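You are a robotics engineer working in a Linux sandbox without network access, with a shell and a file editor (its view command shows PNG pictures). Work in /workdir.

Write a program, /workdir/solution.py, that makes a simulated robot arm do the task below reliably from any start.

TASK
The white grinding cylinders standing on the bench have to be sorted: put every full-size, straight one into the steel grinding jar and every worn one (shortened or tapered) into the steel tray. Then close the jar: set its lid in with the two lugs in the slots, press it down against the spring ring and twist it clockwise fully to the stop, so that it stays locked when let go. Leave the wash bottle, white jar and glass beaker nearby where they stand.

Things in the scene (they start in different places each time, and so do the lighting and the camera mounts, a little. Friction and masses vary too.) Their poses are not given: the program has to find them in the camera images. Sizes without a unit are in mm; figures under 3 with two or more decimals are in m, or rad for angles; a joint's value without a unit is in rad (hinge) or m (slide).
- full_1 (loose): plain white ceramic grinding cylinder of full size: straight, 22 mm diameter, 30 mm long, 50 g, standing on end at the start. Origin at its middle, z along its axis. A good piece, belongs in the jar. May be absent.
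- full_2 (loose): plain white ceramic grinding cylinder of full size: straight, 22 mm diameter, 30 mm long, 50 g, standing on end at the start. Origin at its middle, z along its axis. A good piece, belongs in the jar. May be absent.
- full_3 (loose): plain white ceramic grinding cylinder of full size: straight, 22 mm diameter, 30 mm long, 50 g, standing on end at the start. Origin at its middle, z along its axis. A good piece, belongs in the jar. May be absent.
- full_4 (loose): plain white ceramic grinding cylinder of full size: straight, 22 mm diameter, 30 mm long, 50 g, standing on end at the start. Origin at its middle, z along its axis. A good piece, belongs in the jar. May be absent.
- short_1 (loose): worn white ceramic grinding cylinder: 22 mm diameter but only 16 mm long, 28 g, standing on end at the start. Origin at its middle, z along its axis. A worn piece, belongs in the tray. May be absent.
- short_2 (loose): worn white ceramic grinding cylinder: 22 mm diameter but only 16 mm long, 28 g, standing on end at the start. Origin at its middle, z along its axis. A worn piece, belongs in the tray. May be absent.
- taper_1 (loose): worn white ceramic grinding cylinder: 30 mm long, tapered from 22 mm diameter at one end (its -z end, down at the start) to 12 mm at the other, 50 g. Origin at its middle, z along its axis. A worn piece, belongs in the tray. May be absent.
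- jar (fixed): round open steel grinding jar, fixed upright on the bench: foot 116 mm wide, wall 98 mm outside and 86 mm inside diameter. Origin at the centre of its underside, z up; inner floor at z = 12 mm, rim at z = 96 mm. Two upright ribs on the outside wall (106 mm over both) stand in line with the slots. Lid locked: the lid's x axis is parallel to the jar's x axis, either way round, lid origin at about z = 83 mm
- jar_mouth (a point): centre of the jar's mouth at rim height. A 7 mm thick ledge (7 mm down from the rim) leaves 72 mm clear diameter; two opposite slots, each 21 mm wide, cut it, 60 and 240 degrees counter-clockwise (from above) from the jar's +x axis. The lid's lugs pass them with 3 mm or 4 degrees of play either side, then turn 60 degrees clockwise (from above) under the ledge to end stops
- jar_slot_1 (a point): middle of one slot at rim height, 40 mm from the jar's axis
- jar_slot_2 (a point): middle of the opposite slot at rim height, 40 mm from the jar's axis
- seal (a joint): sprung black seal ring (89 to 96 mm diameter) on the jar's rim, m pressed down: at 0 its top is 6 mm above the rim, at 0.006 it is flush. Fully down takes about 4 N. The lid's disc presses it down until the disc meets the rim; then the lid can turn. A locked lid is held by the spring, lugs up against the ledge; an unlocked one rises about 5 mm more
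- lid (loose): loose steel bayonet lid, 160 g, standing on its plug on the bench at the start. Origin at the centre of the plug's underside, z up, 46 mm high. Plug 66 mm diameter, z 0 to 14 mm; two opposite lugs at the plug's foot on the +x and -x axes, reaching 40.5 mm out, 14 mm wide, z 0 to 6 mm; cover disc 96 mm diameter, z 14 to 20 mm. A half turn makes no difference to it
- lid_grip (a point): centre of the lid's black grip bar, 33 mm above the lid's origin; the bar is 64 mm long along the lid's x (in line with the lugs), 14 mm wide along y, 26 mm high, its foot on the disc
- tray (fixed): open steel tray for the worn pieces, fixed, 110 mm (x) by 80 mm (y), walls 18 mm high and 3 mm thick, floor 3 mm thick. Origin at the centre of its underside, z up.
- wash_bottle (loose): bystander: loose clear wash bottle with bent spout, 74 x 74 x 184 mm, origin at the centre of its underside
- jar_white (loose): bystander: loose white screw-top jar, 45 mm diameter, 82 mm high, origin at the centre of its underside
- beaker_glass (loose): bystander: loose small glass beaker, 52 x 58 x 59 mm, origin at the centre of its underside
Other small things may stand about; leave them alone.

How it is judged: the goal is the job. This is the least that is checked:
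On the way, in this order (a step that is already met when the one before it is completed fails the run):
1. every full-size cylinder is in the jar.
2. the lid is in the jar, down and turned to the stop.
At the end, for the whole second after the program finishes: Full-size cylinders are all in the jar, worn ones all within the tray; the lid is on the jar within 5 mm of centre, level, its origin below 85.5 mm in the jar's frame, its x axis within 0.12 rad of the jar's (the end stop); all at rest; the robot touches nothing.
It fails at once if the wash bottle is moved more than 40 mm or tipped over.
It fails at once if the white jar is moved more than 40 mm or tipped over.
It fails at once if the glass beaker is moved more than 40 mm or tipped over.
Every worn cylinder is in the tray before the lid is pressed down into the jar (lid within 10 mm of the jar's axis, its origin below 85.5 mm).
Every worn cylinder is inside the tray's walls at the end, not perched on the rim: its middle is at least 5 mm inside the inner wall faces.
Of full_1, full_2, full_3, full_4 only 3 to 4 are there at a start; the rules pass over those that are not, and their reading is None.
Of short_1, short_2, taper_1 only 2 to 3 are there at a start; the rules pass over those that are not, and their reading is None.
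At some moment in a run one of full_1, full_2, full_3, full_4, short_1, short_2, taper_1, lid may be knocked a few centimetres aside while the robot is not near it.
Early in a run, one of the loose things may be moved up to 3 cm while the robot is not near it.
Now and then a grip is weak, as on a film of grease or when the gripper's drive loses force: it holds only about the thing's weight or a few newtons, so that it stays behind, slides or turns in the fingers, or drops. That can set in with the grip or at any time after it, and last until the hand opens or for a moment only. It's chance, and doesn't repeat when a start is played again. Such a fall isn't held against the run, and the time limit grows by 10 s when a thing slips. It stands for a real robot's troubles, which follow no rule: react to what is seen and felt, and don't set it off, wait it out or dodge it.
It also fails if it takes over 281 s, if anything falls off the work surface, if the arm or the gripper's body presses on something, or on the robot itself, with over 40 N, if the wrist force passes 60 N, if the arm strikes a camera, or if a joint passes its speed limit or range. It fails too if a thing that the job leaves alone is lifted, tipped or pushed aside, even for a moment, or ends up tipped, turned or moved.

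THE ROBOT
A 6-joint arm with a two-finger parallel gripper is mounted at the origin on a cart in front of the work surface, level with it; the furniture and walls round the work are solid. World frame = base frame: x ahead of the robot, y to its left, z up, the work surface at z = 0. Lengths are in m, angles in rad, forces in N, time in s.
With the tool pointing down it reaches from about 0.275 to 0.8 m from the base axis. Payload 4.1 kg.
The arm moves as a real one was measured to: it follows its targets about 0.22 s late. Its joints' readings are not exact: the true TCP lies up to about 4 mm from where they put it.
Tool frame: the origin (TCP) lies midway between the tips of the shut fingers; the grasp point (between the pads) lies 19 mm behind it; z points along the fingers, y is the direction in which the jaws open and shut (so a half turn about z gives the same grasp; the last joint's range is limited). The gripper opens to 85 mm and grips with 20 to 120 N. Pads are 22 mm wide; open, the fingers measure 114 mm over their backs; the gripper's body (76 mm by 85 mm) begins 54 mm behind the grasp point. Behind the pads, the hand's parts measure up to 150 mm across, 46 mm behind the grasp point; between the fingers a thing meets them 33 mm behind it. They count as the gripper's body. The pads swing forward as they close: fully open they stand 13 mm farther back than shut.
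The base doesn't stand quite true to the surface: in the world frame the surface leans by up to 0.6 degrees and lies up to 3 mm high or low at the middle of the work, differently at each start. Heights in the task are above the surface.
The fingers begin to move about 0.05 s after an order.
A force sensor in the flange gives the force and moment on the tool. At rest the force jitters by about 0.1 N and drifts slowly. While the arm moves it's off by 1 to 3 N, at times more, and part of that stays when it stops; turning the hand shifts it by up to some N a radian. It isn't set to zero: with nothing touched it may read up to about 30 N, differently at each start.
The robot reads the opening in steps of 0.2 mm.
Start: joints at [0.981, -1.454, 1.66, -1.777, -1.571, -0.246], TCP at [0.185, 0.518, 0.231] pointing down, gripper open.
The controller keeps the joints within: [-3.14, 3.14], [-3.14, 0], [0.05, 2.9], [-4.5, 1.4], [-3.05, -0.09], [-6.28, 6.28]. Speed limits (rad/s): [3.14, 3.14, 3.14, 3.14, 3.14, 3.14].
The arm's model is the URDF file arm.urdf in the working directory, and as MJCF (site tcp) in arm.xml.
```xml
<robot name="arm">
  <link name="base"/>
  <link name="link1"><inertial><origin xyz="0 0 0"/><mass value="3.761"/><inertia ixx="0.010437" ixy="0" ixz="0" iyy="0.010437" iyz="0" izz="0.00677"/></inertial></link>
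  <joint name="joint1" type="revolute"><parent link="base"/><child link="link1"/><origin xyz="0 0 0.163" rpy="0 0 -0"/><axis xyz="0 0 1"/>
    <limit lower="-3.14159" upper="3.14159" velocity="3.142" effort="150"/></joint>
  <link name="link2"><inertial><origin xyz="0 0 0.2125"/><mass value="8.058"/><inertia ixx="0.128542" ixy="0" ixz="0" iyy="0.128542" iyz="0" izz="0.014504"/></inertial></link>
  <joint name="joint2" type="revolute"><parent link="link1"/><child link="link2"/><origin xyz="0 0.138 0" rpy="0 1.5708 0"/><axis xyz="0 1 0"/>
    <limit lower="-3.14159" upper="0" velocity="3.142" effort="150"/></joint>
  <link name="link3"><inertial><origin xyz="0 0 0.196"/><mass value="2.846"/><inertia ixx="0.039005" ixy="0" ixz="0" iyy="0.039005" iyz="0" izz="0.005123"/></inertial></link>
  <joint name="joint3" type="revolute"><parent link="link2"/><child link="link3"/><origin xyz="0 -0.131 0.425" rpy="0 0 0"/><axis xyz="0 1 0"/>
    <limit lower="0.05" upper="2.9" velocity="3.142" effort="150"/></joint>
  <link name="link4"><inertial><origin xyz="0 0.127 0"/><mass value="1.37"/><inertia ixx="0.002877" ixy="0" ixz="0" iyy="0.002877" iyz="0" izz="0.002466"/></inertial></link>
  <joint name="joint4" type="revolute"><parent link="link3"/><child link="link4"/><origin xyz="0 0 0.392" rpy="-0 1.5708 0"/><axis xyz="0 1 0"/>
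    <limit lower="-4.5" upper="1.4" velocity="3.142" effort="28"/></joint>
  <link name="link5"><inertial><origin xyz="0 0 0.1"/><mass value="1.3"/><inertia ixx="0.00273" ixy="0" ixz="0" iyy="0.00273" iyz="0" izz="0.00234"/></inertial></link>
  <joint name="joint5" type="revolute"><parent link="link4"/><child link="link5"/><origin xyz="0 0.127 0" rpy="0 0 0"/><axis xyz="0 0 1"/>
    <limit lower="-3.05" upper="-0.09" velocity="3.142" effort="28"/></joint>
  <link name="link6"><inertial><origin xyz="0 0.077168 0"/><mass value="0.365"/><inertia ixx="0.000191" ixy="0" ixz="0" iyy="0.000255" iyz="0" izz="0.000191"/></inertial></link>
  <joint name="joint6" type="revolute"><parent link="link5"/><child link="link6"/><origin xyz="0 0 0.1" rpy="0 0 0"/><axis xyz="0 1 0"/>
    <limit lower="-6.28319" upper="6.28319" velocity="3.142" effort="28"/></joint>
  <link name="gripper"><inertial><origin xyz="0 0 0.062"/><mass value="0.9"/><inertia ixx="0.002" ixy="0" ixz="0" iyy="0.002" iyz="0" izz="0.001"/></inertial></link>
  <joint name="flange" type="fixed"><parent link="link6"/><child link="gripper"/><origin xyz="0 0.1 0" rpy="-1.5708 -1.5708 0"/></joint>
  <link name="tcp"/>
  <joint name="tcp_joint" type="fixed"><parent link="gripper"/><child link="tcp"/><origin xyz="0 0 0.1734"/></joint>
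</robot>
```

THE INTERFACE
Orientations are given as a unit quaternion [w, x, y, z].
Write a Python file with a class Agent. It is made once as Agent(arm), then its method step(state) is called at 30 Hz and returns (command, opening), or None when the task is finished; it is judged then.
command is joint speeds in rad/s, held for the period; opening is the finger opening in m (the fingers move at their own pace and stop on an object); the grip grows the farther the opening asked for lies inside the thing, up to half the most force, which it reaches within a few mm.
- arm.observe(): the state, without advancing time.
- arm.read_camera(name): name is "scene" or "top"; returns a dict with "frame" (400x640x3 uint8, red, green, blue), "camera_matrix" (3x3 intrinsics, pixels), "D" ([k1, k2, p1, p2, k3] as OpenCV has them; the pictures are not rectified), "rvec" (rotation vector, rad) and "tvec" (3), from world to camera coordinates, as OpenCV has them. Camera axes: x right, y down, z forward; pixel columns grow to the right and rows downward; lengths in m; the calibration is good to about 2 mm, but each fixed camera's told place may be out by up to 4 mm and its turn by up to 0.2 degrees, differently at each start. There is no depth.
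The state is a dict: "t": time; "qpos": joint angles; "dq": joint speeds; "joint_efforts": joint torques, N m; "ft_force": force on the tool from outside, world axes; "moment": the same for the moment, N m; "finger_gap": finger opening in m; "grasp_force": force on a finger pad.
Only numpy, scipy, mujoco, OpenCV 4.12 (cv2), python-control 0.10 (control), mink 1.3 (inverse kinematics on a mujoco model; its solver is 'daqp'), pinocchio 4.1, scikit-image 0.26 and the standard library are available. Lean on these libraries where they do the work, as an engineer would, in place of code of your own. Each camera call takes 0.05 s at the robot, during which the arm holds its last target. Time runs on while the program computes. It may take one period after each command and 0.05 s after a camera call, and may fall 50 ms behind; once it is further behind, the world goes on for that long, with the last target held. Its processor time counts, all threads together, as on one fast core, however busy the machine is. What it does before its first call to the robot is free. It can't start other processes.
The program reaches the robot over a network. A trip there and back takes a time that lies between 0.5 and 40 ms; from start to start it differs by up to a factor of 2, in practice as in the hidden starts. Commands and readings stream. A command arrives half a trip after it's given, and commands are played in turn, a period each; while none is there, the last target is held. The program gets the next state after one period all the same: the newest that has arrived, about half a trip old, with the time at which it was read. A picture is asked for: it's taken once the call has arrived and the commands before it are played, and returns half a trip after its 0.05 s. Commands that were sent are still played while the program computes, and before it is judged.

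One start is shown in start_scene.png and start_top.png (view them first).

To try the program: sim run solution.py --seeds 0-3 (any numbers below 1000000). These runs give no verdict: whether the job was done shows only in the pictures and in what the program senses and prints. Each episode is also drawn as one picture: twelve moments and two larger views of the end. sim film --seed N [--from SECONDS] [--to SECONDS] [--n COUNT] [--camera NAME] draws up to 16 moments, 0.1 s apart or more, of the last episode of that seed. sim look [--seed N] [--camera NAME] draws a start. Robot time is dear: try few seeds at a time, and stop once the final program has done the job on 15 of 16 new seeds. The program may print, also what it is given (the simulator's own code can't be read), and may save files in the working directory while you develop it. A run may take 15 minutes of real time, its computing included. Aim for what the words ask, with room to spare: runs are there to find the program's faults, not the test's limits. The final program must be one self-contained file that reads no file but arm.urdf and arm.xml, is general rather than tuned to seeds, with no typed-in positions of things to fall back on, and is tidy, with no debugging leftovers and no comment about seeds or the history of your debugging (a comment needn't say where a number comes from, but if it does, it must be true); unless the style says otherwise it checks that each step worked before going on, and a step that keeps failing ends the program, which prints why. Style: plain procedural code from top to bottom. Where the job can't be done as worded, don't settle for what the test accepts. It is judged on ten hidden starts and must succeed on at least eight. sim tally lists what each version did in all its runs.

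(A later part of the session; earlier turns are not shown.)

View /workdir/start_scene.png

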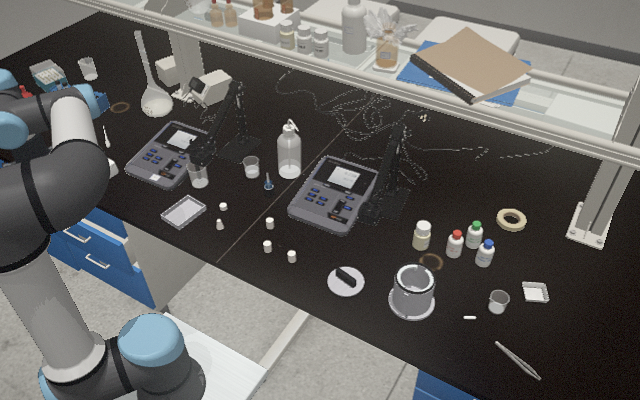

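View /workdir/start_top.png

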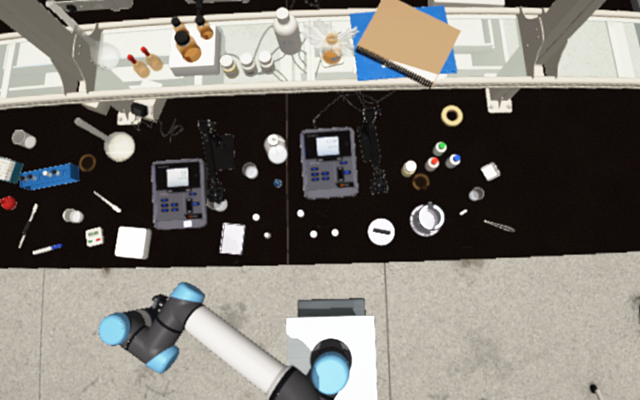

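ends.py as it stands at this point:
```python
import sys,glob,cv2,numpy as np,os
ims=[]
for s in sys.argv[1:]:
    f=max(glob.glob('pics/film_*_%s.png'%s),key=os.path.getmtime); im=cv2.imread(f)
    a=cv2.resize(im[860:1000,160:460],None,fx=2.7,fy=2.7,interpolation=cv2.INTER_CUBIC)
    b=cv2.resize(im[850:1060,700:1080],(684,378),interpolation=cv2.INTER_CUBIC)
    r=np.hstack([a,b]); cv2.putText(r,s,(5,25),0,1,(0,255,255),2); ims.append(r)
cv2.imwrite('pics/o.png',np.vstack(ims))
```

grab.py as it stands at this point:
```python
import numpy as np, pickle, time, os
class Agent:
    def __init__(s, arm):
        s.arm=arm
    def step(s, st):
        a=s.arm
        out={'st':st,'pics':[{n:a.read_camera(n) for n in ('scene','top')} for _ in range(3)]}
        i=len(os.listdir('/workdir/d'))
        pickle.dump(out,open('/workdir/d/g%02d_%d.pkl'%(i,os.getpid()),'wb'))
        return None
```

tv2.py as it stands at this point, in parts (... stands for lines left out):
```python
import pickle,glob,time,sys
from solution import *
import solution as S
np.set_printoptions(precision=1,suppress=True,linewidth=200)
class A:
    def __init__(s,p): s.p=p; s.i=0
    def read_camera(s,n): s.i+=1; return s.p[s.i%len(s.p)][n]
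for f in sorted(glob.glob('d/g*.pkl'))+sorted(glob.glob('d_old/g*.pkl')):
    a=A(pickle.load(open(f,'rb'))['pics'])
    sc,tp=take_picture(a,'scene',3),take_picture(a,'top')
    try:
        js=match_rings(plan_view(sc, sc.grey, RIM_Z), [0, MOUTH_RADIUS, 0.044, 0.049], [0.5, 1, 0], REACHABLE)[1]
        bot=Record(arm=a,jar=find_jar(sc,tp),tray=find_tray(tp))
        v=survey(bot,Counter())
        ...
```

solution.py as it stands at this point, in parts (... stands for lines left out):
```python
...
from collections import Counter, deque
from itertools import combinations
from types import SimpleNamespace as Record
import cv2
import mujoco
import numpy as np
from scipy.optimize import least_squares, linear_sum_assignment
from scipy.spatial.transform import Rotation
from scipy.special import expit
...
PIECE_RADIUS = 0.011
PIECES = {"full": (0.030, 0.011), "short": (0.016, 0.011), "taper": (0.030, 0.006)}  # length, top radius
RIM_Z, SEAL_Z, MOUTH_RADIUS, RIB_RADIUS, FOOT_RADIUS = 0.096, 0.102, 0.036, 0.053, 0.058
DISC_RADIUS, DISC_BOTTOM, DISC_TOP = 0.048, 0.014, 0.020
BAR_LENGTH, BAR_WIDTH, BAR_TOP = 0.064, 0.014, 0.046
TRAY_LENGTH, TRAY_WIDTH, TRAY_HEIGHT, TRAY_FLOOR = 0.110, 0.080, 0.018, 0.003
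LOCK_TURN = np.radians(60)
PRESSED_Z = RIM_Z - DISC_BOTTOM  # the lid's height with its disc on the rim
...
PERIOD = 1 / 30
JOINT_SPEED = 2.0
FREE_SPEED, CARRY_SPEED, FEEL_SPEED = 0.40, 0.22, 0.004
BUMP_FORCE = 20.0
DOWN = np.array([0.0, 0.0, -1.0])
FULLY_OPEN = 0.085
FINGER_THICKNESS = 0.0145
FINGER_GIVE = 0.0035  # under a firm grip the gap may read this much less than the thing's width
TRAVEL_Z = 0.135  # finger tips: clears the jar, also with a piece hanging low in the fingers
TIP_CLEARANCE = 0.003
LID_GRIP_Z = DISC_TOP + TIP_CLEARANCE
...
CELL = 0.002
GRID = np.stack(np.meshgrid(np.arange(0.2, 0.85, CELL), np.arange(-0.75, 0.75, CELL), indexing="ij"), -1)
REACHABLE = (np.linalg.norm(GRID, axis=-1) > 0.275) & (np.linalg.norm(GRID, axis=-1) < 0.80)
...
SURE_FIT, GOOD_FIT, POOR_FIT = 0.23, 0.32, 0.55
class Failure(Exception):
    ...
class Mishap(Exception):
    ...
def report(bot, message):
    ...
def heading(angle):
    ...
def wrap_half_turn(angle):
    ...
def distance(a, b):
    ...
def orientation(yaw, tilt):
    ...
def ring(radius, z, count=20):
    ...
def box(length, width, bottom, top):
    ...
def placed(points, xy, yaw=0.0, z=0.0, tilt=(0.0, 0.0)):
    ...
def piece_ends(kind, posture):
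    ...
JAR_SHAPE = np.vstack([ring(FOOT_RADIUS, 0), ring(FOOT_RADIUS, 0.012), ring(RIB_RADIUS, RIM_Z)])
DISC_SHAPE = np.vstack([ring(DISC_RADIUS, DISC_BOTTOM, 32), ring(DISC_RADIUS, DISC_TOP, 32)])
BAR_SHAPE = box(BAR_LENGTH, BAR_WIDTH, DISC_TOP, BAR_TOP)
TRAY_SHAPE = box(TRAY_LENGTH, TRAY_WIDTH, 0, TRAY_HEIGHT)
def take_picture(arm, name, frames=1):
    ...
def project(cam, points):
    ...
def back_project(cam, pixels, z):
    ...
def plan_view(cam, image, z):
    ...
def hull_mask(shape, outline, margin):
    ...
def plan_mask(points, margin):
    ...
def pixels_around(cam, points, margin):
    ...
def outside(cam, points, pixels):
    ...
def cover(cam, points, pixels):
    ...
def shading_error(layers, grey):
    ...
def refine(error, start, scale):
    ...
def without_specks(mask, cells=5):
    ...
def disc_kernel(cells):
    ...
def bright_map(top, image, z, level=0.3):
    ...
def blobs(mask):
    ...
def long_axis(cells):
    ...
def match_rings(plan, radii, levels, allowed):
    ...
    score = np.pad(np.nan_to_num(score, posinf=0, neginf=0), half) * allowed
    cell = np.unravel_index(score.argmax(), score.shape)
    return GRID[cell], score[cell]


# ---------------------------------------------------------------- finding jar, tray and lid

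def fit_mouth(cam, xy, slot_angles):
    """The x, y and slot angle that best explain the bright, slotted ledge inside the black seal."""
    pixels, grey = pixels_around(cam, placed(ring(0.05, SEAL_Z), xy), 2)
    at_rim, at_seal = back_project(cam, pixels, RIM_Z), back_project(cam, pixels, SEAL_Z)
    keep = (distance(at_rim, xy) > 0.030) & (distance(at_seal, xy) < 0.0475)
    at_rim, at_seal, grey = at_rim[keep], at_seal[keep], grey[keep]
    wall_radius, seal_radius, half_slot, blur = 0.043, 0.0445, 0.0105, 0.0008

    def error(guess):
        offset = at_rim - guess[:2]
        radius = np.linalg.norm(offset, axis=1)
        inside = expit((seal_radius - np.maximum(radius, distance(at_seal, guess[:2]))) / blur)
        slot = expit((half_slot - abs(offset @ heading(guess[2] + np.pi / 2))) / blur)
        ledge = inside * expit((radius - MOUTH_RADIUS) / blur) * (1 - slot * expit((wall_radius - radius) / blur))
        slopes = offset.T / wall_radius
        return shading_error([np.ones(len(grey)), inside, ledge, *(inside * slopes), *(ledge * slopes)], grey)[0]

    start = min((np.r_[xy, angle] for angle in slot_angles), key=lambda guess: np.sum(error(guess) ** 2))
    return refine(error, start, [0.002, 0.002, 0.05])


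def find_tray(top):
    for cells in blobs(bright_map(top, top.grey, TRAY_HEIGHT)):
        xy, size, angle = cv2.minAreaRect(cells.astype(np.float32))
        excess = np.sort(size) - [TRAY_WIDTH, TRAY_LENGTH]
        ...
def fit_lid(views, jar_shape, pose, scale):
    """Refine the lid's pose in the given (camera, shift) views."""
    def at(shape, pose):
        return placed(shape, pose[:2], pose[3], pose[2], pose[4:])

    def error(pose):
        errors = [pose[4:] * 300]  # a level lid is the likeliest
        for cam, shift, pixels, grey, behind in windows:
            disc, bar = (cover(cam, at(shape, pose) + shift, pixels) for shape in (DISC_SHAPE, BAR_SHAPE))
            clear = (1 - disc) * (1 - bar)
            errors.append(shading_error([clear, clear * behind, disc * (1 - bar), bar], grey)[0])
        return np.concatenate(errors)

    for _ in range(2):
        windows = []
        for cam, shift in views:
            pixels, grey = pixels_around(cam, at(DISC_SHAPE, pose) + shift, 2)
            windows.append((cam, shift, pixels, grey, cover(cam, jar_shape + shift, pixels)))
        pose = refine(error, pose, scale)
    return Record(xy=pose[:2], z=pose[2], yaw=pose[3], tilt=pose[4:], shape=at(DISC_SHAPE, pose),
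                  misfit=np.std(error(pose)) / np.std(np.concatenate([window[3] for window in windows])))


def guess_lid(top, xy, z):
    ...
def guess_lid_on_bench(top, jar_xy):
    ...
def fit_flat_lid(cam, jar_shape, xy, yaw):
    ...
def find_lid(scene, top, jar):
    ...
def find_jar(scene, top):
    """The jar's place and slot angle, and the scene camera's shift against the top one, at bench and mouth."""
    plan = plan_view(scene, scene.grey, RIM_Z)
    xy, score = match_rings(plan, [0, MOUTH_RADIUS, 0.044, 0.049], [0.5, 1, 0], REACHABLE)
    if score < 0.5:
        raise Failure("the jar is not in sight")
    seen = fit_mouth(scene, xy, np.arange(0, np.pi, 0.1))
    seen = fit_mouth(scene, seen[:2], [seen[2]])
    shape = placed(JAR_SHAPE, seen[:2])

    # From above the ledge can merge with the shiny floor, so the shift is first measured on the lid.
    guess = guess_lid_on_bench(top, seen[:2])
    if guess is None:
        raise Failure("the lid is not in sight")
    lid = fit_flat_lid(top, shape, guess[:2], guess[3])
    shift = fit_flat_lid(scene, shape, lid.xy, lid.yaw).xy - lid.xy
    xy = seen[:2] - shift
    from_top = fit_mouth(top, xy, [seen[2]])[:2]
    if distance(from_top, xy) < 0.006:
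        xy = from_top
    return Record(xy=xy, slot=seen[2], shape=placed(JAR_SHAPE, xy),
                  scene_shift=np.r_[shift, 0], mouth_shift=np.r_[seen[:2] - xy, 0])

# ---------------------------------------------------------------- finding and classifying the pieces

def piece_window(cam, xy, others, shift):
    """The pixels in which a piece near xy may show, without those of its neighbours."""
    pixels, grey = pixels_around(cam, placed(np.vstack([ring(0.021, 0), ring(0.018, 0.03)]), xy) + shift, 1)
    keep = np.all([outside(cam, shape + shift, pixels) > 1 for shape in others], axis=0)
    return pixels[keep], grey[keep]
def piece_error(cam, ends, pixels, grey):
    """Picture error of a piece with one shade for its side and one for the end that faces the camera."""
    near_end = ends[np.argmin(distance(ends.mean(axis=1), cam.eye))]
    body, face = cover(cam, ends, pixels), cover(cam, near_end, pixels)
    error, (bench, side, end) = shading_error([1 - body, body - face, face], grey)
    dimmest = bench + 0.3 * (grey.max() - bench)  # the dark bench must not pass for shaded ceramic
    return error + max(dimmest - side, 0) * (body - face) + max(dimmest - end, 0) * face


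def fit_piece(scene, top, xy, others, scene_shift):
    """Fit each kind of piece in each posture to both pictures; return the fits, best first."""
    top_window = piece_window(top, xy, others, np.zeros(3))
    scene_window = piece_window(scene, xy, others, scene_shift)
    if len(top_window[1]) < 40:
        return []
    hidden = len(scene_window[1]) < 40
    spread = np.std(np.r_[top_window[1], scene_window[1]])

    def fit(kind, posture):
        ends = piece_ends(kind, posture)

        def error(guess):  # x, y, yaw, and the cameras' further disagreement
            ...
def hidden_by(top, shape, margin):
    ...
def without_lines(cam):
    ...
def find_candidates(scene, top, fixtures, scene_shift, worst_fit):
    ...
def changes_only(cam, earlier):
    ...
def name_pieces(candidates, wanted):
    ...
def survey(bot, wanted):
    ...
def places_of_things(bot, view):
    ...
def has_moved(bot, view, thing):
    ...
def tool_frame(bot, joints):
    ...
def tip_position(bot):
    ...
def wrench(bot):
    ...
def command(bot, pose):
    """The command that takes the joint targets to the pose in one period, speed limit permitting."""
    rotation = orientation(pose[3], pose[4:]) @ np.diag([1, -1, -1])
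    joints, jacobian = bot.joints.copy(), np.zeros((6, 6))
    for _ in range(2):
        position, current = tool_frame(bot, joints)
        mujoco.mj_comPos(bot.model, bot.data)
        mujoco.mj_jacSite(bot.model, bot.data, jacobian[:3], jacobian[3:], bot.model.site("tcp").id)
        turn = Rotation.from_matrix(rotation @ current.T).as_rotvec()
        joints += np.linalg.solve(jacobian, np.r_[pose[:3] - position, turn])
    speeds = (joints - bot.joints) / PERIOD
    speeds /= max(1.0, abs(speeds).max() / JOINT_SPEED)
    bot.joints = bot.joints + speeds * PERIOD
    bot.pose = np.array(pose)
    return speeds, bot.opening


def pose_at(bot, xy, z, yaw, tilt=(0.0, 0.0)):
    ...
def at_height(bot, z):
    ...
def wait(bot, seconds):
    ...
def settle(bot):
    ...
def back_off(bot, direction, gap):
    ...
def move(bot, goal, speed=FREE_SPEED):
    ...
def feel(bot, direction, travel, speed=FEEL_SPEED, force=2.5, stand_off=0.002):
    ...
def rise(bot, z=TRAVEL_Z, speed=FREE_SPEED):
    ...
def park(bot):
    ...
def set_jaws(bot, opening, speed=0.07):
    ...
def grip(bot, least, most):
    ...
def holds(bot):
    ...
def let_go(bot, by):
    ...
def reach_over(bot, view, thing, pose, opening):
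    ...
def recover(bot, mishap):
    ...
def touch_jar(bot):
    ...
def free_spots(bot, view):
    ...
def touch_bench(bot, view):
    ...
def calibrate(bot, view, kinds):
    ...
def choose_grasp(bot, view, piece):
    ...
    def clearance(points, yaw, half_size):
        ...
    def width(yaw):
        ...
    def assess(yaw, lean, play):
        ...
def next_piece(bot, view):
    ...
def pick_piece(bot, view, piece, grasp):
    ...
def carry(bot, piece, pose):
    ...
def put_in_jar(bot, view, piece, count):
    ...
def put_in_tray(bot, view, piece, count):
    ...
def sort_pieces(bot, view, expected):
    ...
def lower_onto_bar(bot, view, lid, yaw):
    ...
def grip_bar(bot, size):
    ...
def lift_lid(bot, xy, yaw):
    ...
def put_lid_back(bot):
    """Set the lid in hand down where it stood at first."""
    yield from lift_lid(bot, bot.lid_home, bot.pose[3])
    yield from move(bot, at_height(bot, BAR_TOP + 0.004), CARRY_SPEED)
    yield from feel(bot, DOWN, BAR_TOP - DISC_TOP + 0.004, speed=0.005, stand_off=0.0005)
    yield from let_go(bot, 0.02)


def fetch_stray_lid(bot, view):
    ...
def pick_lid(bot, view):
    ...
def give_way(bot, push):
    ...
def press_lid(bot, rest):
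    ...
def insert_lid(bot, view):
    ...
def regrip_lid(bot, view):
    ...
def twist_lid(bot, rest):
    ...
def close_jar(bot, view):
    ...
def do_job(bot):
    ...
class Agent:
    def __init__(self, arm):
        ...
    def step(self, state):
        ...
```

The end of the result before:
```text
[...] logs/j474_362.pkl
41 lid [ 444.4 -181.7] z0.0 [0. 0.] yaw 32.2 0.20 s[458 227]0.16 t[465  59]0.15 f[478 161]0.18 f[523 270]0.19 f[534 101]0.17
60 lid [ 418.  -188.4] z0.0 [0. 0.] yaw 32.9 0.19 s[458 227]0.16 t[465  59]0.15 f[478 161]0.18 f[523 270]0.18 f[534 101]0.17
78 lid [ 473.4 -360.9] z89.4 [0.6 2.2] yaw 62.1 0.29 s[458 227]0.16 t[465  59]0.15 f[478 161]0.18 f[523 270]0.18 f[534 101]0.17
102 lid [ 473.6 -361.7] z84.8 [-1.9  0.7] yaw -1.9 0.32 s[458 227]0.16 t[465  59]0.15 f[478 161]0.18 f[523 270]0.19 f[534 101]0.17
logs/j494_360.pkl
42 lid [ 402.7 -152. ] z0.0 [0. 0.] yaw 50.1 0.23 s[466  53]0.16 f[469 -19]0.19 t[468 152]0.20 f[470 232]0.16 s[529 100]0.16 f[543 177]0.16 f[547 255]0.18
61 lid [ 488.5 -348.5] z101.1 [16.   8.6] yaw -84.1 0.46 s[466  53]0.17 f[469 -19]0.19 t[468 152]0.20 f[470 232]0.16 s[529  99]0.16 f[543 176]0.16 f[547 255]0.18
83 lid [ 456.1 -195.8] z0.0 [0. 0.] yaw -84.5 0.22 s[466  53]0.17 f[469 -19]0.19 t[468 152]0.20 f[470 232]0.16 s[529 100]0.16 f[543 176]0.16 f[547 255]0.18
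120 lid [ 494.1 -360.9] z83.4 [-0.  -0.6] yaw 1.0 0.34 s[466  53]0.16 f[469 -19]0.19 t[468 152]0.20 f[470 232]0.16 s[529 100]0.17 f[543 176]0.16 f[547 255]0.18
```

```bash
cd /workdir; python3 - <<'E'
s=open('solution.py').read()
def rep(a,b):
    global s
    assert s.count(a)==1,a
    s=s.replace(a,b)
rep("xy, 0])\n\n# ---","xy, 0])\n\n\n# ---")
rep('''    yield from lift_lid(bot, bot.lid_home, bot.pose[3])
''','''    if (yield from feel(bot, -DOWN, 0.008, force=12.0)) is not None:
        raise Mishap("the lid is caught under the ledge")
    yield from lift_lid(bot, bot.lid_home, bot.pose[3])
''')
open('solution.py','w').write(s)
E
for r in 300-303 304-307; do sim run solution.py --seeds $r | grep -v drawn; done; python3 ends.py 300 301 302 303; cp pics/o.png pics/e1.png; python3 ends.py 304 305 306 307
```

View /workdir/pics/e1.png

View /workdir/pics/o.png

```text
seed 300: ran (177.69 s, 1.53 s of it while the program computed)
  peaks (forces smoothed over 0.04 s; joint_speed as a share of its limit): {'wrist_N': 13.82, 'joint_speed': 0.58}
  printed:
    0 s: found {'full': 3, 'short': 2, 'taper': 1}
    28 s: something has moved since the last look
    140 s: bench clear: placed {'short': 2, 'taper': 1, 'full': 3}, fell into their container {}
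    176 s: lid locked: stop felt, seen 0.7 mm off centre and 0.01 rad off the jar's x axis
seed 301: ran (164.92 s, 1.13 s of it while the program computed)
  peaks (forces smoothed over 0.04 s; joint_speed as a share of its limit): {'wrist_N': 14.56, 'joint_speed': 0.62}
  printed:
    0 s: found {'full': 4, 'short': 1, 'taper': 1}
    79 s: something has moved since the last look
    126 s: bench clear: placed {'short': 1, 'taper': 1, 'full': 4}, fell into their container {}
    163 s: lid locked: stop felt, seen 0.4 mm off centre and 0.03 rad off the jar's x axis
seed 302: ran (185.23 s, 1.77 s of it while the program computed)
  peaks (forces smoothed over 0.04 s; joint_speed as a share of its limit): {'wrist_N': 12.17, 'joint_speed': 0.58}
  printed:
    0 s: found {'taper': 1, 'full': 4, 'short': 2}
    57 s: something has moved since the last look
    147 s: bench clear: placed {'taper': 1, 'short': 2, 'full': 4}, fell into their container {}
    184 s: lid locked: stop felt, seen 0.9 mm off centre and 0.03 rad off the jar's x axis
seed 303: ran (168.13 s, 1.36 s of it while the program computed)
  peaks (forces smoothed over 0.04 s; joint_speed as a share of its limit): {'wrist_N': 13.52, 'joint_speed': 0.58}
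  printed:
    0 s: found {'full': 3, 'short': 2, 'taper': 1}
    57 s: something has moved since the last look
    130 s: bench clear: placed {'short': 2, 'taper': 1, 'full': 3}, fell into their container {}
    167 s: lid locked: stop felt, seen 0.5 mm off centre and 0.01 rad off the jar's x axis
4 run
seed 304: ran (199.59 s, 1.36 s of it while the program computed)
  peaks (forces smoothed over 0.04 s; joint_speed as a share of its limit): {'wrist_N': 12.61, 'joint_speed': 0.63}
  printed:
    0 s: found {'full': 4, 'short': 1, 'taper': 1}
    40 s: something has moved since the last look
    95 s: bad grip (21.7 mm, 8 N)
    127 s: bench clear: placed {'taper': 1, 'short': 1, 'full': 4}, fell into their container {}
    138 s: bad grip (13.8 mm, 13 N)
    155 s: bad grip (14.0 mm, 4 N)
    198 s: lid locked: stop felt, seen 0.5 mm off centre and 0.04 rad off the jar's x axis
seed 305: ran (160.02 s, 2.33 s of it while the program computed)
  peaks (forces smoothed over 0.04 s; joint_speed as a share of its limit): {'wrist_N': 11.59, 'joint_speed': 0.58}
  printed:
    0 s: found {'full': 3, 'taper': 1, 'short': 1}
    55 s: something has moved since the last look
    99 s: something has moved since the last look
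    121 s: bench clear: placed {'taper': 1, 'short': 1, 'full': 3}, fell into their container {}
    158 s: lid locked: stop felt, seen 0.7 mm off centre and 0.01 rad off the jar's x axis
seed 306: ran (179.0 s, 1.43 s of it while the program computed)
  peaks (forces smoothed over 0.04 s; joint_speed as a share of its limit): {'wrist_N': 14.05, 'joint_speed': 0.58}
  printed:
    0 s: found {'full': 4, 'short': 2, 'taper': 1}
    79 s: something has moved since the last look
    141 s: bench clear: placed {'short': 2, 'taper': 1, 'full': 4}, fell into their container {}
    177 s: lid locked: stop felt, seen 0.8 mm off centre and 0.03 rad off the jar's x axis
seed 307: stopped at 281.01 s: out of time (281.01 s, 6.72 s of it while the program computed)
  peaks (forces smoothed over 0.04 s; joint_speed as a share of its limit): {'wrist_N': 10.02, 'joint_speed': 0.63}
  printed:
    0 s: found {'full': 4, 'short': 2}
    30 s: something has moved since the last look
    132 s: bench clear: placed {'short': 2, 'full': 4}, fell into their container {}
    156 s: the lid stands on the ledge; shifting it a little
    158 s: the lid stands on the ledge; shifting it a little
    160 s: the lid stands on the ledge; shifting it a little
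    162 s: the lid stands on the ledge; shifting it a little
    164 s: the lid stands on the ledge; shifting it a little
    166 s: the lid stands on the ledge; shifting it a little
    181 s: the lid did not go in
    210 s: the lid stands on the ledge; shifting it a little
    212 s: the lid stands on the ledge; shifting it a little
    214 s: the lid stands on the ledge; shifting it a little
    217 s: the lid stands on the ledge; shifting it a little
    219 s: the lid stands on the ledge; shifting it a little
    221 s: the lid stands on the ledge; shifting it a little
    235 s: the lid did not go in
    265 s: the lid stands on the ledge; shifting it a little
    267 s: the lid stands on the ledge; shifting it a little
    269 s: the lid stands on the ledge; shifting it a little
    271 s: the lid stands on the ledge; shifting it a little
    273 s: the lid stands on the ledge; shifting it a little
    275 s: the lid stands on the ledge; shifting it a little
4 run
```

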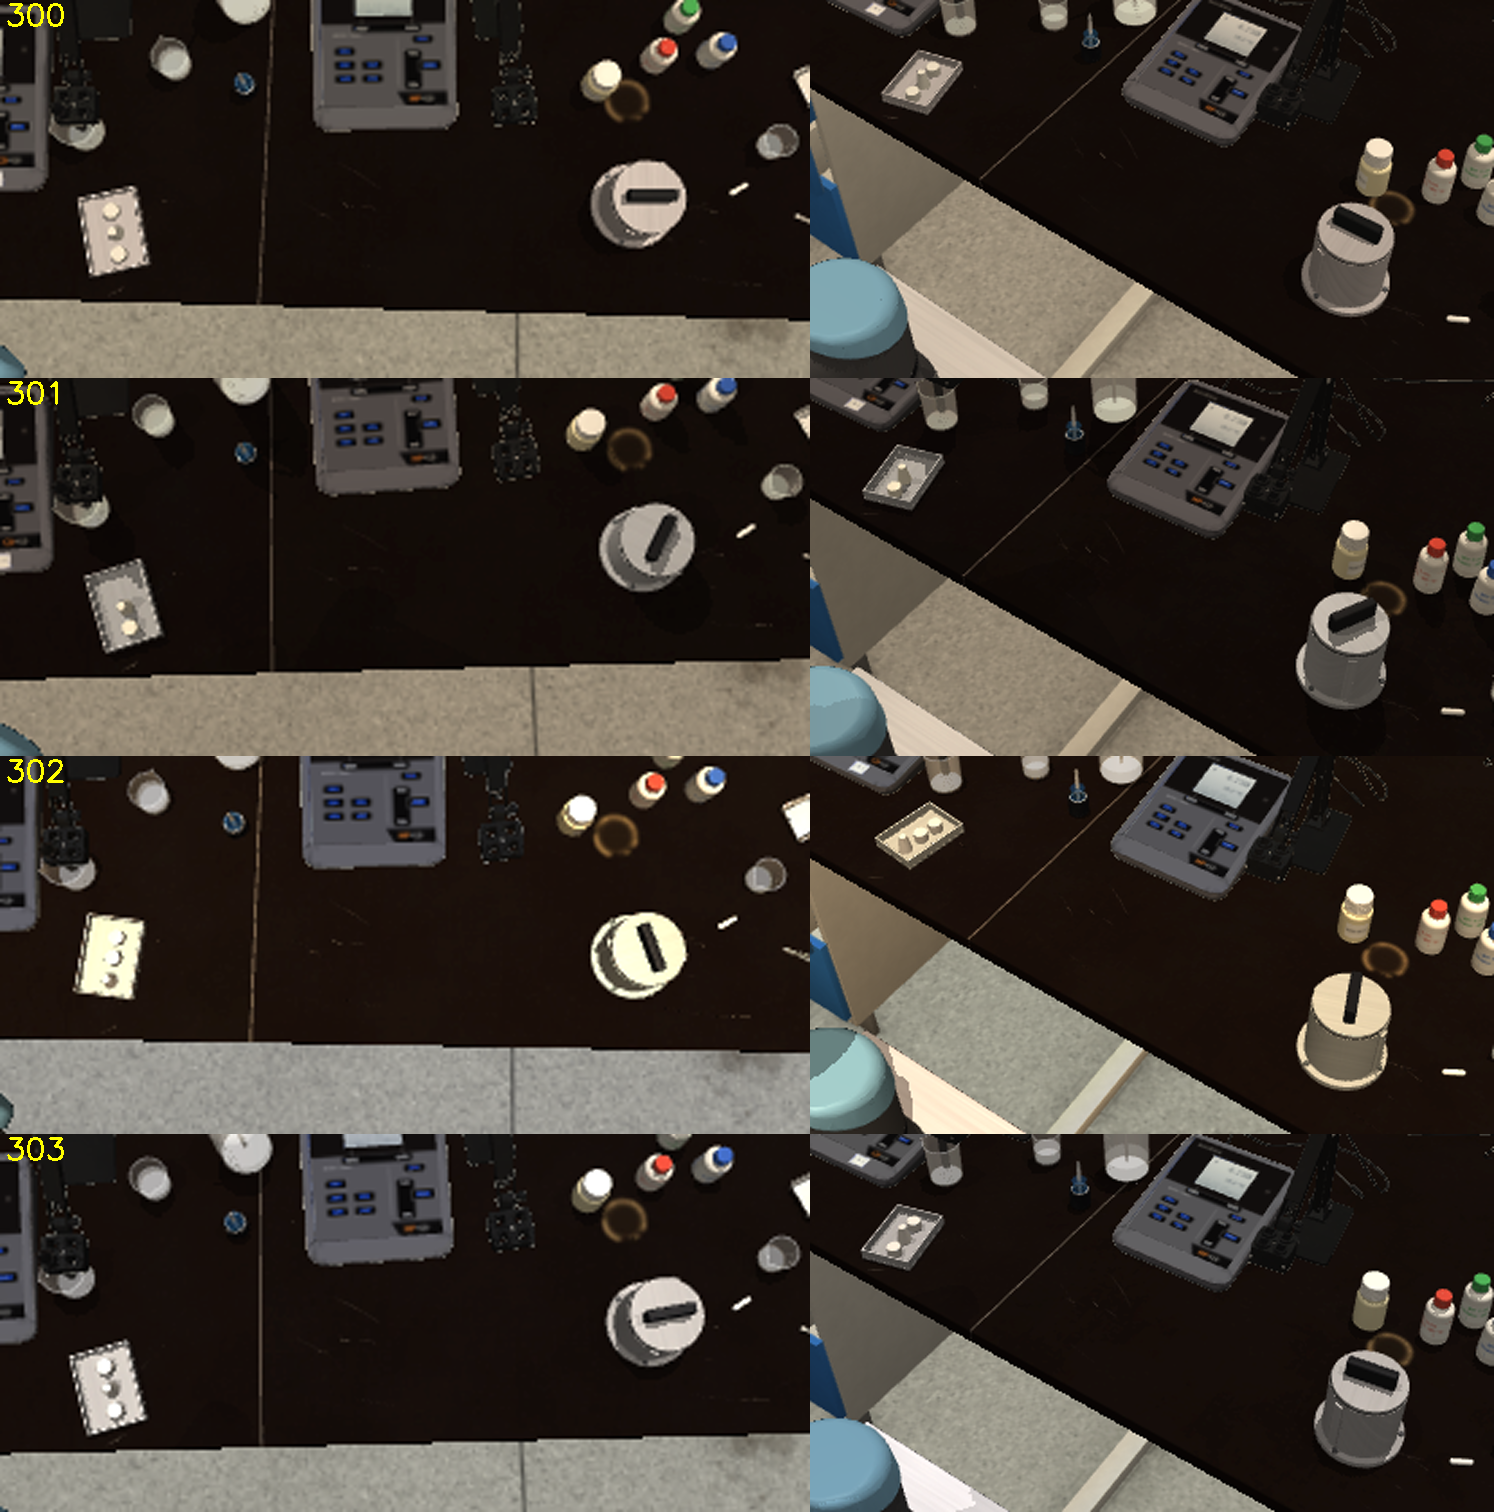

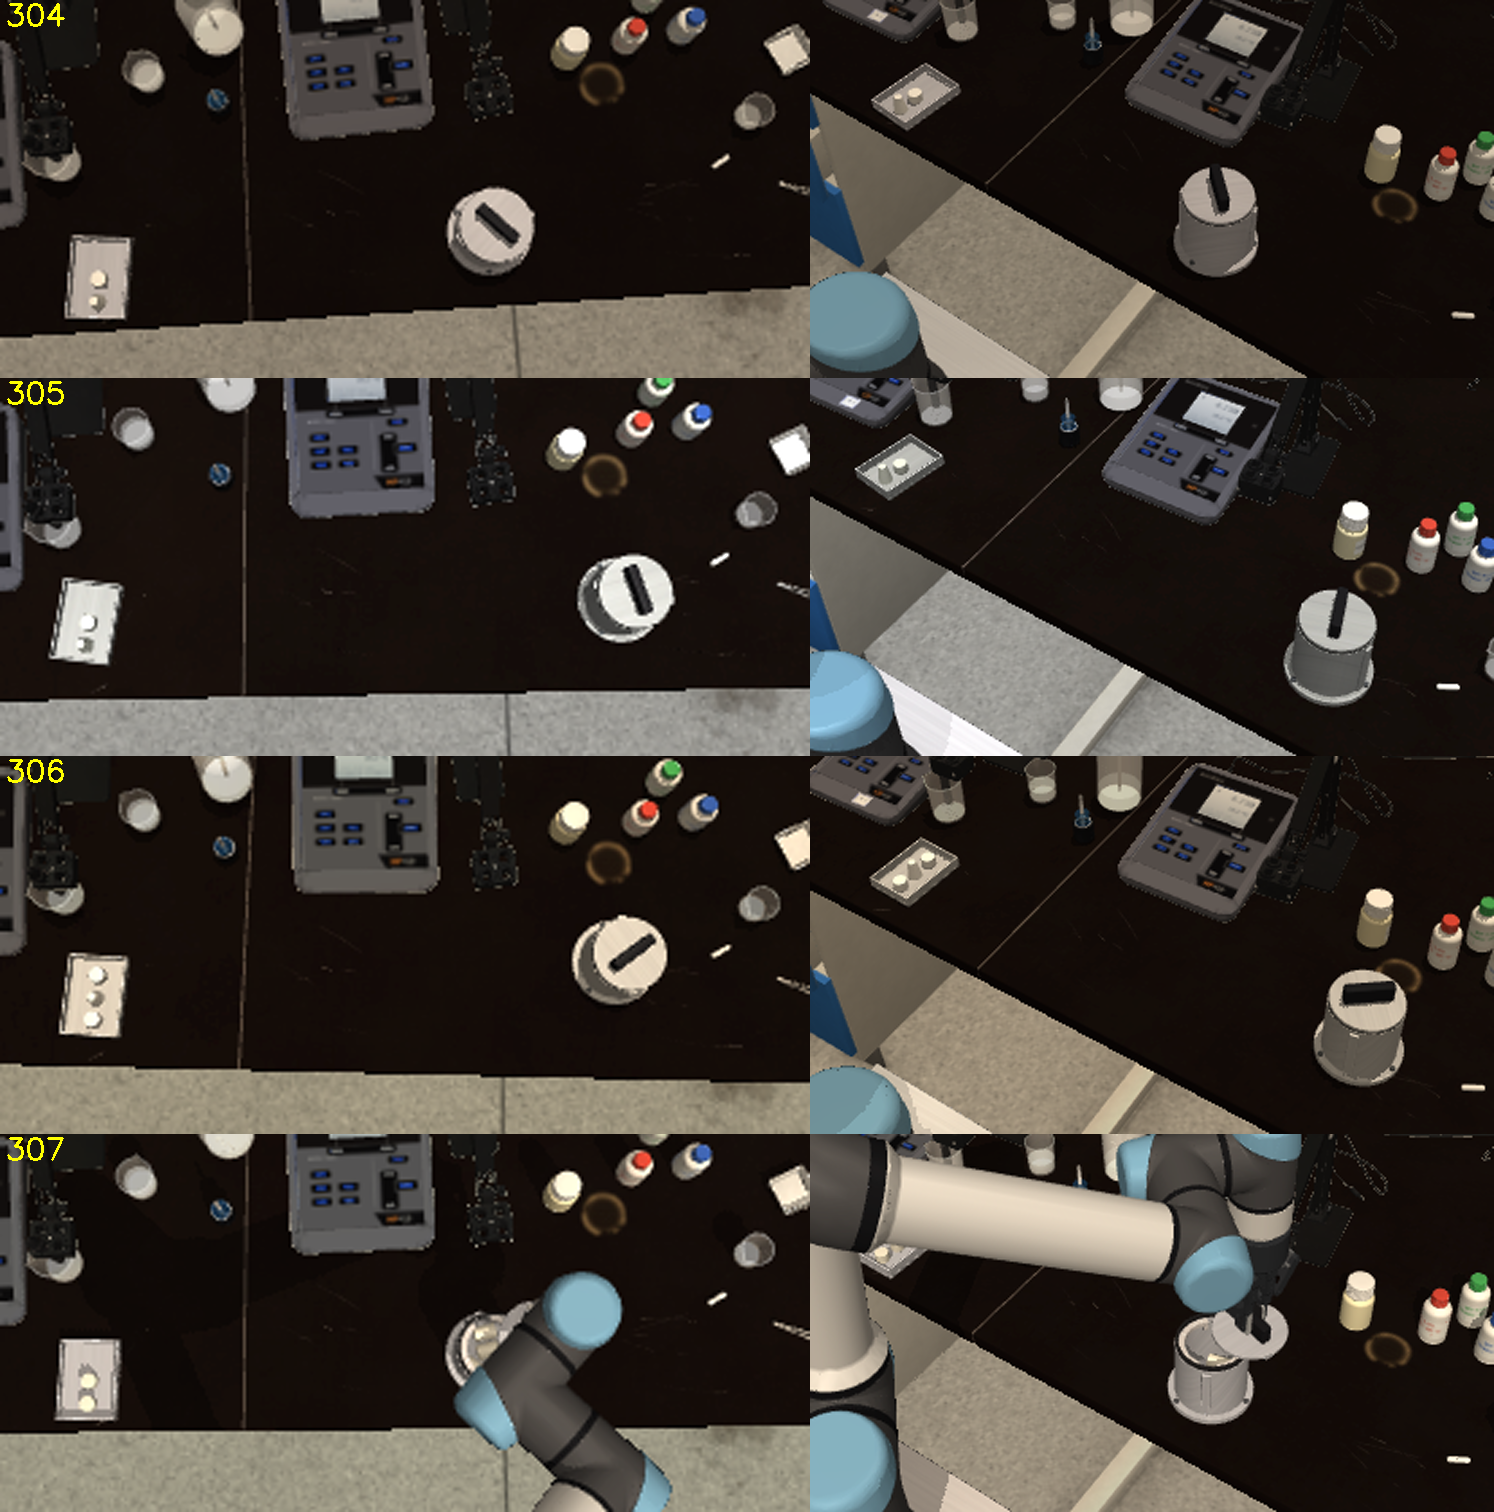

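```bash
cd /workdir; sim run grab.py --seeds 307 | head -1; cat > tj.py <<'E'
exec(open('tv2.py').read().split('for f in')[0])
exec(open('v3.py').read().split('J=')[0])
fs=sorted(glob.glob('d/g*.pkl'))+sorted(glob.glob('d_old/g*.pkl'))
if len(sys.argv)>1: fs=[f for f in fs if any(k in f for k in sys.argv[1:])]
ims=[]
for f in fs:
    P=pickle.load(open(f,'rb'))['pics']; a=A(P)
    sc,tp=take_picture(a,'scene',3),take_picture(a,'top'); jar=find_jar(sc,tp)
    row=[]
    for n,xy in (('top',jar.xy),('scene',jar.xy+jar.mouth_shift[:2])):
        im=ortho(P[0][n],*xy,.096,res=0.0004)
        for sg in (1,-1):
            for o in (1,-1):
                for r in (0.030,0.056):
                    p=heading(jar.slot)*r*sg+heading(jar.slot+np.pi/2)*0.0105*o
                    cv2.circle(im,(int(162-p[1]/0.0004),int(162-p[0]/0.0004)),3,(0,0,255),-1)
        row.append(im)
    r=np.hstack(row); cv2.putText(r,f[:9],(3,18),0,.6,(0,255,255),1); ims.append(r)
while len(ims)%2: ims.append(ims[0]*0)
cv2.imwrite('pics/o.png',np.vstack([np.hstack(ims[i:i+2]) for i in range(0,len(ims),2)]))
E
python3 tj.py g49 g38 g36 d/g06 g27 old/g04
```

View /workdir/pics/o.png

```text
seed 307: ran (1.64 s)
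```

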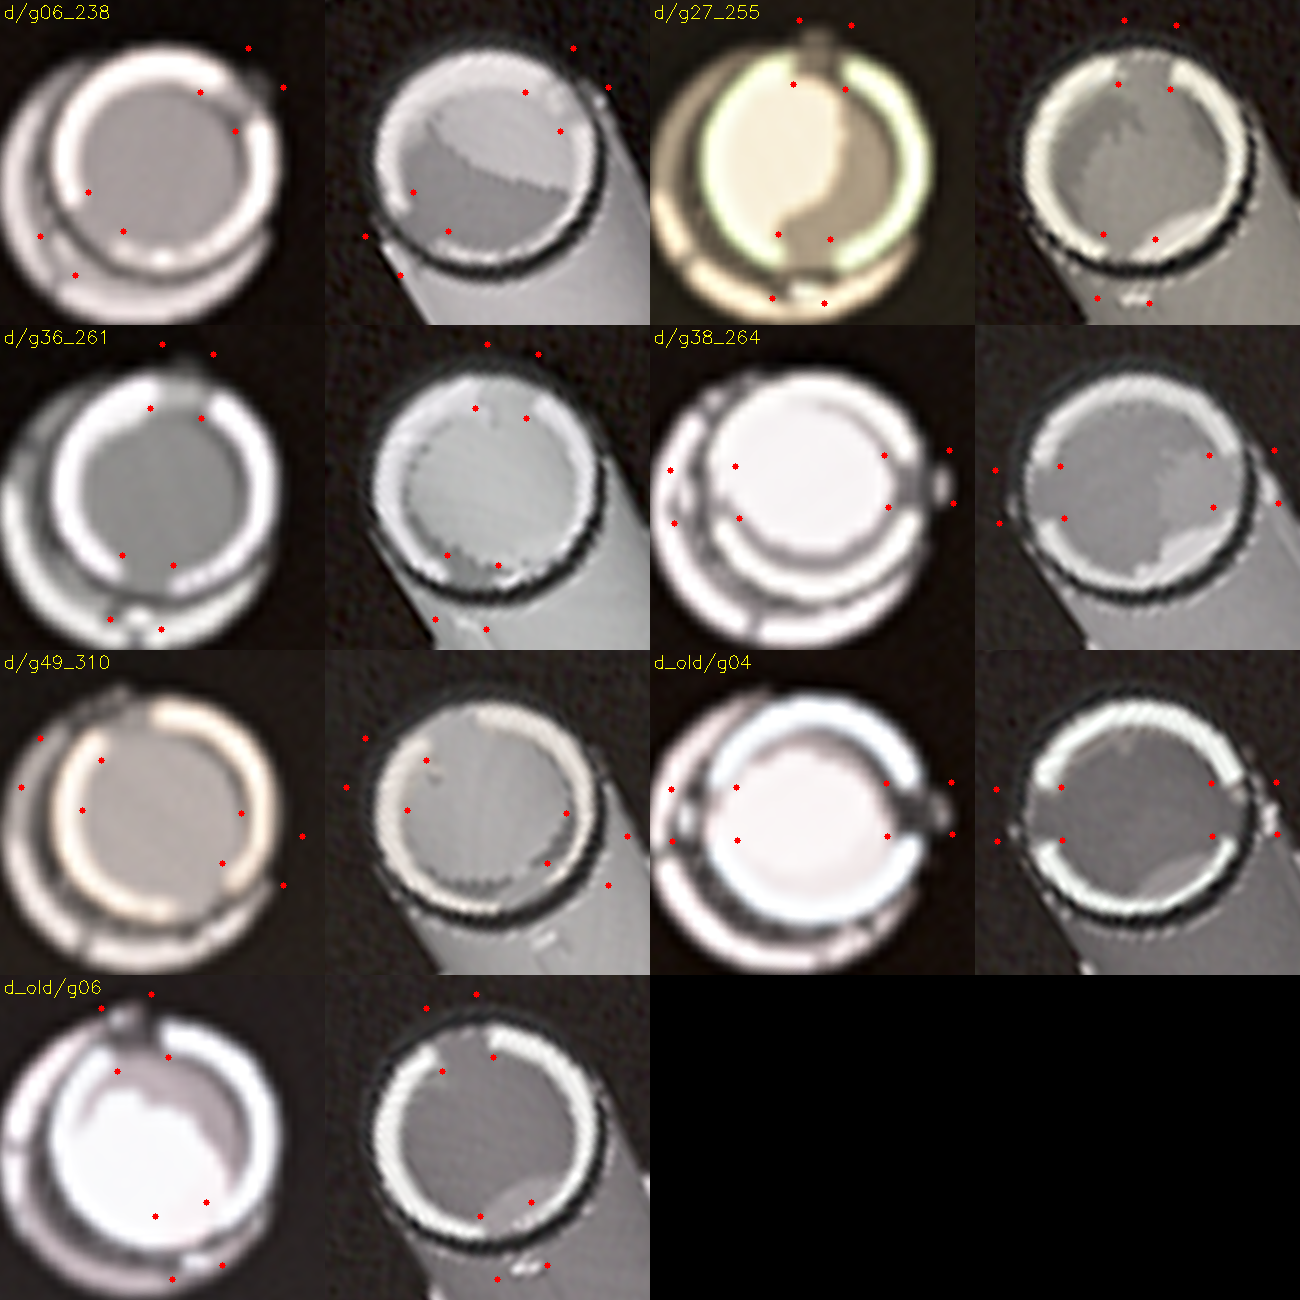

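```bash
cd /workdir; cp solution.py v2s.py; python3 - <<'E'
s=open('solution.py').read()
def rep(a,b):
    global s
    assert s.count(a)==1,a
    s=s.replace(a,b)
rep('''def fit_mouth(cam, xy, slot_angles):
    """The x, y and slot angle that best explain the bright, slotted ledge inside the black seal."""''',
'''def mouth_error(cam, xy):
    """Picture error of the bright, slotted ledge inside the black seal, as a function of x, y and slot angle."""''')
rep('''    start = min((np.r_[xy, angle] for angle in slot_angles), key=lambda guess: np.sum(error(guess) ** 2))
    return refine(error, start, [0.002, 0.002, 0.05])
''','''    return error


def fit_mouth(cam, xy, slot):
    return refine(mouth_error(cam, xy), np.r_[xy, slot], [0.002, 0.002, 0.05])


def search_slots(views):
    """The slot angle, roughly, that best suits all the (camera, centre) views."""
    angles = np.arange(0, np.pi, 0.05)
    cost = np.zeros(len(angles))
    for cam, xy in views:
        error = mouth_error(cam, xy)
        cost += np.log([np.sum(error(np.r_[xy, angle]) ** 2) for angle in angles])
    return angles[cost.argmin()]
''')
rep('''    seen = fit_mouth(scene, xy, np.arange(0, np.pi, 0.1))
    seen = fit_mouth(scene, seen[:2], [seen[2]])
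    shape = placed(JAR_SHAPE, seen[:2])
''','''    for _ in range(2):
        xy = fit_mouth(scene, xy, search_slots([(scene, xy)]))[:2]
    shape = placed(JAR_SHAPE, xy)
''')
rep("guess_lid_on_bench(top, seen[:2])","guess_lid_on_bench(top, xy)")
i=s.index("    xy = seen[:2] - shift"); j=s.index("# ---------------------------------------------------------------- finding and classifying")
s=s[:i]+'''    slot = search_slots([(scene, xy), (top, fit_mouth(top, xy - shift, search_slots([(top, xy - shift)]))[:2])])
    from_scene = fit_mouth(scene, xy, slot)
    from_top = fit_mouth(top, from_scene[:2] - shift, slot)
    if distance(from_top[:2], from_scene[:2] - shift) > 0.006:
        from_top = from_scene - np.r_[shift, 0]
    xy = from_top[:2]
    return Record(xy=xy, slot=(from_scene[2] + from_top[2]) / 2, shape=placed(JAR_SHAPE, xy),
                  scene_shift=np.r_[shift, 0], mouth_shift=np.r_[from_scene[:2] - xy, 0])


'''+s[j:]
open('solution.py','w').write(s)
E
cat > tk.py <<'E'
exec(open('tv2.py').read().split('for f in')[0])
import v2s
for f in sorted(glob.glob('d/g*.pkl'))+sorted(glob.glob('d_old/g*.pkl')):
    a=A(pickle.load(open(f,'rb'))['pics'])
    sc,tp=take_picture(a,'scene',3),take_picture(a,'top'); t=time.process_time(); jar=find_jar(sc,tp); t=time.process_time()-t; old=v2s.find_jar(sc,tp)
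    an=np.arange(0,np.pi,0.05); out=[]; tot=0
    far=abs(wrap_half_turn(an-jar.slot))>0.3
    for cam,xy in ((sc,jar.xy+jar.mouth_shift[:2]),(tp,jar.xy)):
        e=mouth_error(cam,xy); c=np.log([np.sum(e(np.r_[xy,x])**2) for x in an]); tot=tot+c
        out+=[c[far].min()-c[~far].min(), np.degrees(wrap_half_turn(fit_mouth(cam,xy,jar.slot)[2]-jar.slot))]
    print(f[:9],'scene %.2f %.1f top %.2f %.1f'%tuple(out),'sum %.2f'%(tot[far].min()-tot[~far].min()),'vs old %.1f'%np.degrees(wrap_half_turn(jar.slot-old.slot)),(jar.xy-old.xy)*1e3,'%.2fs'%t)
E
OMP_NUM_THREADS=1 python3 tk.py | sort -k9 -n
```

```text
d/g36_261 scene 0.37 1.1 top 0.62 -1.2 sum 0.96 vs old -1.2 [-0.  0.] 0.41s
d/g49_310 scene 0.42 -0.2 top 0.57 0.1 sum 0.99 vs old -46.3 [-0.2 -0.2] 0.38s
d/g14_243 scene 0.55 -0.2 top 0.51 0.3 sum 1.08 vs old 0.2 [-0.  0.] 0.38s
d/g27_255 scene 0.46 -1.1 top 0.67 1.0 sum 1.14 vs old 1.1 [-0.  0.] 0.38s
d/g38_264 scene 0.70 1.2 top 0.55 -1.2 sum 1.21 vs old -1.2 [-0.  0.] 0.38s
d/g00_233 scene 0.72 -0.3 top 0.50 0.5 sum 1.27 vs old 0.3 [-0.  0.] 0.39s
d/g06_238 scene 0.67 1.2 top 0.68 -1.3 sum 1.31 vs old -1.3 [-0.  0.] 0.31s
d/g12_245 scene 0.70 0.6 top 0.63 -0.6 sum 1.33 vs old -0.7 [ 0. -0.] 0.38s
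d_old/g11 scene 0.69 0.3 top 0.65 -0.4 sum 1.34 vs old -0.4 [-0. -0.] 0.38s
d/g34_261 scene 0.73 -0.1 top 0.59 0.2 sum 1.35 vs old 0.1 [ 0. -0.] 0.43s
d/g41_266 scene 0.75 0.4 top 0.60 -0.4 sum 1.35 vs old -0.4 [-0.  0.] 0.42s
d_old/g05 scene 0.82 -0.3 top 0.52 0.1 sum 1.36 vs old 0.3 [0. 0.] 0.35s
d/g05_237 scene 0.74 -0.1 top 0.67 0.0 sum 1.42 vs old 0.1 [0. 0.] 0.31s
d/g33_260 scene 0.79 -0.7 top 0.60 0.6 sum 1.44 vs old 0.7 [-0. -0.] 0.39s
d_old/g13 scene 0.88 -0.8 top 0.50 0.7 sum 1.44 vs old 0.8 [0. 0.] 0.39s
d/g17_246 scene 0.85 0.3 top 0.57 -0.3 sum 1.45 vs old -49.8 [0. 0.] 0.38s
d/g39_265 scene 0.85 -0.0 top 0.60 0.0 sum 1.45 vs old 0.0 [-0.  0.] 0.39s
d/g11_244 scene 0.77 -0.3 top 0.76 0.4 sum 1.54 vs old 0.3 [ 0. -0.] 0.37s
d/g29_256 scene 0.96 -0.4 top 0.56 0.3 sum 1.58 vs old 0.4 [ 0. -0.] 0.40s
d_old/g06 scene 0.86 -0.4 top 0.66 0.6 sum 1.60 vs old 0.4 [-0. -0.] 0.38s
d/g03_234 scene 0.85 -0.2 top 0.78 0.1 sum 1.63 vs old 0.2 [ 0. -0.] 0.35s
d/g30_258 scene 0.72 0.8 top 0.82 -0.7 sum 1.63 vs old -0.8 [-0.  0.] 0.36s
d/g07_239 scene 0.94 0.1 top 0.71 -0.2 sum 1.65 vs old -0.1 [-0.  0.] 0.36s
d/g26_254 scene 0.80 -0.1 top 0.80 0.0 sum 1.65 vs old 0.1 [-0.  0.] 0.38s
d/g25_252 scene 0.87 -0.3 top 0.69 0.3 sum 1.66 vs old 0.4 [ 0. -0.] 0.38s
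d/g04_234 scene 0.81 0.2 top 0.86 -0.2 sum 1.67 vs old -0.2 [-0.  0.] 0.36s
d/g23_252 scene 0.82 0.4 top 0.85 -0.1 sum 1.67 vs old -0.4 [-0.  0.] 0.39s
d/g35_262 scene 0.88 0.1 top 0.79 -0.0 sum 1.67 vs old -0.1 [-0. -0.] 0.40s
d/g42_267 scene 1.03 -0.2 top 0.65 0.2 sum 1.68 vs old 0.2 [-0.  0.] 0.43s
d_old/g08 scene 1.23 -0.3 top 0.47 0.3 sum 1.69 vs old 0.3 [-0.  0.] 0.39s
d/g22_251 scene 0.84 0.4 top 0.86 -0.3 sum 1.70 vs old -0.5 [0. 0.] 0.40s
d/g44_268 scene 1.15 0.4 top 0.56 -0.5 sum 1.70 vs old -0.4 [0. 0.] 0.32s
d_old/g03 scene 0.85 0.4 top 0.85 -0.5 sum 1.70 vs old -0.4 [-0. -0.] 0.37s
d_old/g10 scene 0.82 0.3 top 0.90 -0.3 sum 1.72 vs old -0.3 [-0.  0.] 0.39s
d/g13_242 scene 0.92 0.5 top 0.82 -0.6 sum 1.73 vs old -0.6 [-0. -0.] 0.40s
d/g01_234 scene 1.05 -0.2 top 0.68 -0.0 sum 1.74 vs old 0.1 [-0. -0.] 0.38s
d/g02_235 scene 1.10 0.7 top 0.65 -0.6 sum 1.75 vs old -0.7 [0. 0.] 0.36s
d/g21_249 scene 1.13 -0.3 top 0.61 0.1 sum 1.76 vs old 0.3 [-0. -0.] 0.39s
d_old/g12 scene 0.94 0.5 top 0.84 -0.2 sum 1.78 vs old -0.5 [0. 0.] 0.38s
d/g32_259 scene 0.97 0.2 top 0.83 -0.2 sum 1.80 vs old -0.1 [0. 0.] 0.39s
d/g18_248 scene 1.01 -0.2 top 0.80 0.1 sum 1.81 vs old 0.1 [-0.  0.] 0.37s
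d/g31_258 scene 1.03 -0.7 top 0.80 0.7 sum 1.83 vs old 0.7 [ 0. -0.] 0.41s
d_old/g00 scene 1.11 0.1 top 0.71 -0.1 sum 1.83 vs old -0.1 [-0. -0.] 0.40s
d/g19_249 scene 1.29 -0.2 top 0.56 0.2 sum 1.85 vs old 0.2 [0. 0.] 0.40s
d_old/g02 scene 1.12 0.2 top 0.74 -0.2 sum 1.85 vs old -0.2 [0. 0.] 0.38s
d/g20_249 scene 1.13 -0.2 top 0.74 0.2 sum 1.87 vs old 0.2 [0. 0.] 0.38s
d/g10_242 scene 1.34 0.7 top 0.55 -0.7 sum 1.89 vs old -0.7 [-0.  0.] 0.39s
d_old/g04 scene 1.28 0.9 top 0.59 -0.9 sum 1.90 vs old -0.9 [-0. -0.] 0.37s
d_old/g07 scene 1.11 -0.3 top 0.77 0.2 sum 1.90 vs old 0.4 [-0. -0.] 0.36s
d/g48_271 scene 1.29 -0.4 top 0.62 0.4 sum 1.91 vs old 0.4 [-0. -0.] 0.35s
d/g47_272 scene 1.06 0.3 top 0.88 -0.4 sum 1.94 vs old -0.3 [0. 0.] 0.44s
d/g43_267 scene 1.34 0.2 top 0.68 -0.3 sum 2.02 vs old -0.2 [ 0. -0.] 0.37s
d_old/g01 scene 1.38 0.4 top 0.64 -0.4 sum 2.03 vs old -0.4 [-0. -0.] 0.38s
d/g16_246 scene 1.37 -0.3 top 0.67 0.2 sum 2.04 vs old 0.3 [0. 0.] 0.36s
d/g28_256 scene 1.20 0.1 top 0.89 -0.2 sum 2.09 vs old -0.1 [ 0. -0.] 0.39s
d/g37_263 scene 1.29 -0.4 top 0.78 -0.0 sum 2.09 vs old 0.4 [-0.  0.] 0.43s
d/g24_253 scene 1.29 -0.0 top 0.81 -0.0 sum 2.10 vs old 0.0 [ 0. -0.] 0.37s
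d/g45_270 scene 1.20 -0.1 top 0.90 0.1 sum 2.11 vs old 0.1 [ 0. -0.] 0.31s
d_old/g09 scene 1.31 -0.8 top 0.73 0.7 sum 2.11 vs old 0.8 [-0. -0.] 0.38s
d/g15_246 scene 1.37 -0.2 top 0.75 0.1 sum 2.12 vs old 0.2 [-0.  0.] 0.38s
d/g46_270 scene 1.25 0.1 top 0.86 -0.1 sum 2.14 vs old -0.2 [-0.  0.] 0.35s
d/g08_239 scene 1.24 -0.2 top 0.91 0.2 sum 2.15 vs old 0.2 [-0. -0.] 0.38s
d/g09_241 scene 1.53 0.4 top 0.64 -0.5 sum 2.18 vs old -0.4 [ 0. -0.] 0.37s
d/g40_264 scene 1.24 -0.7 top 1.00 0.7 sum 2.24 vs old 0.7 [-0.  0.] 0.34s
```

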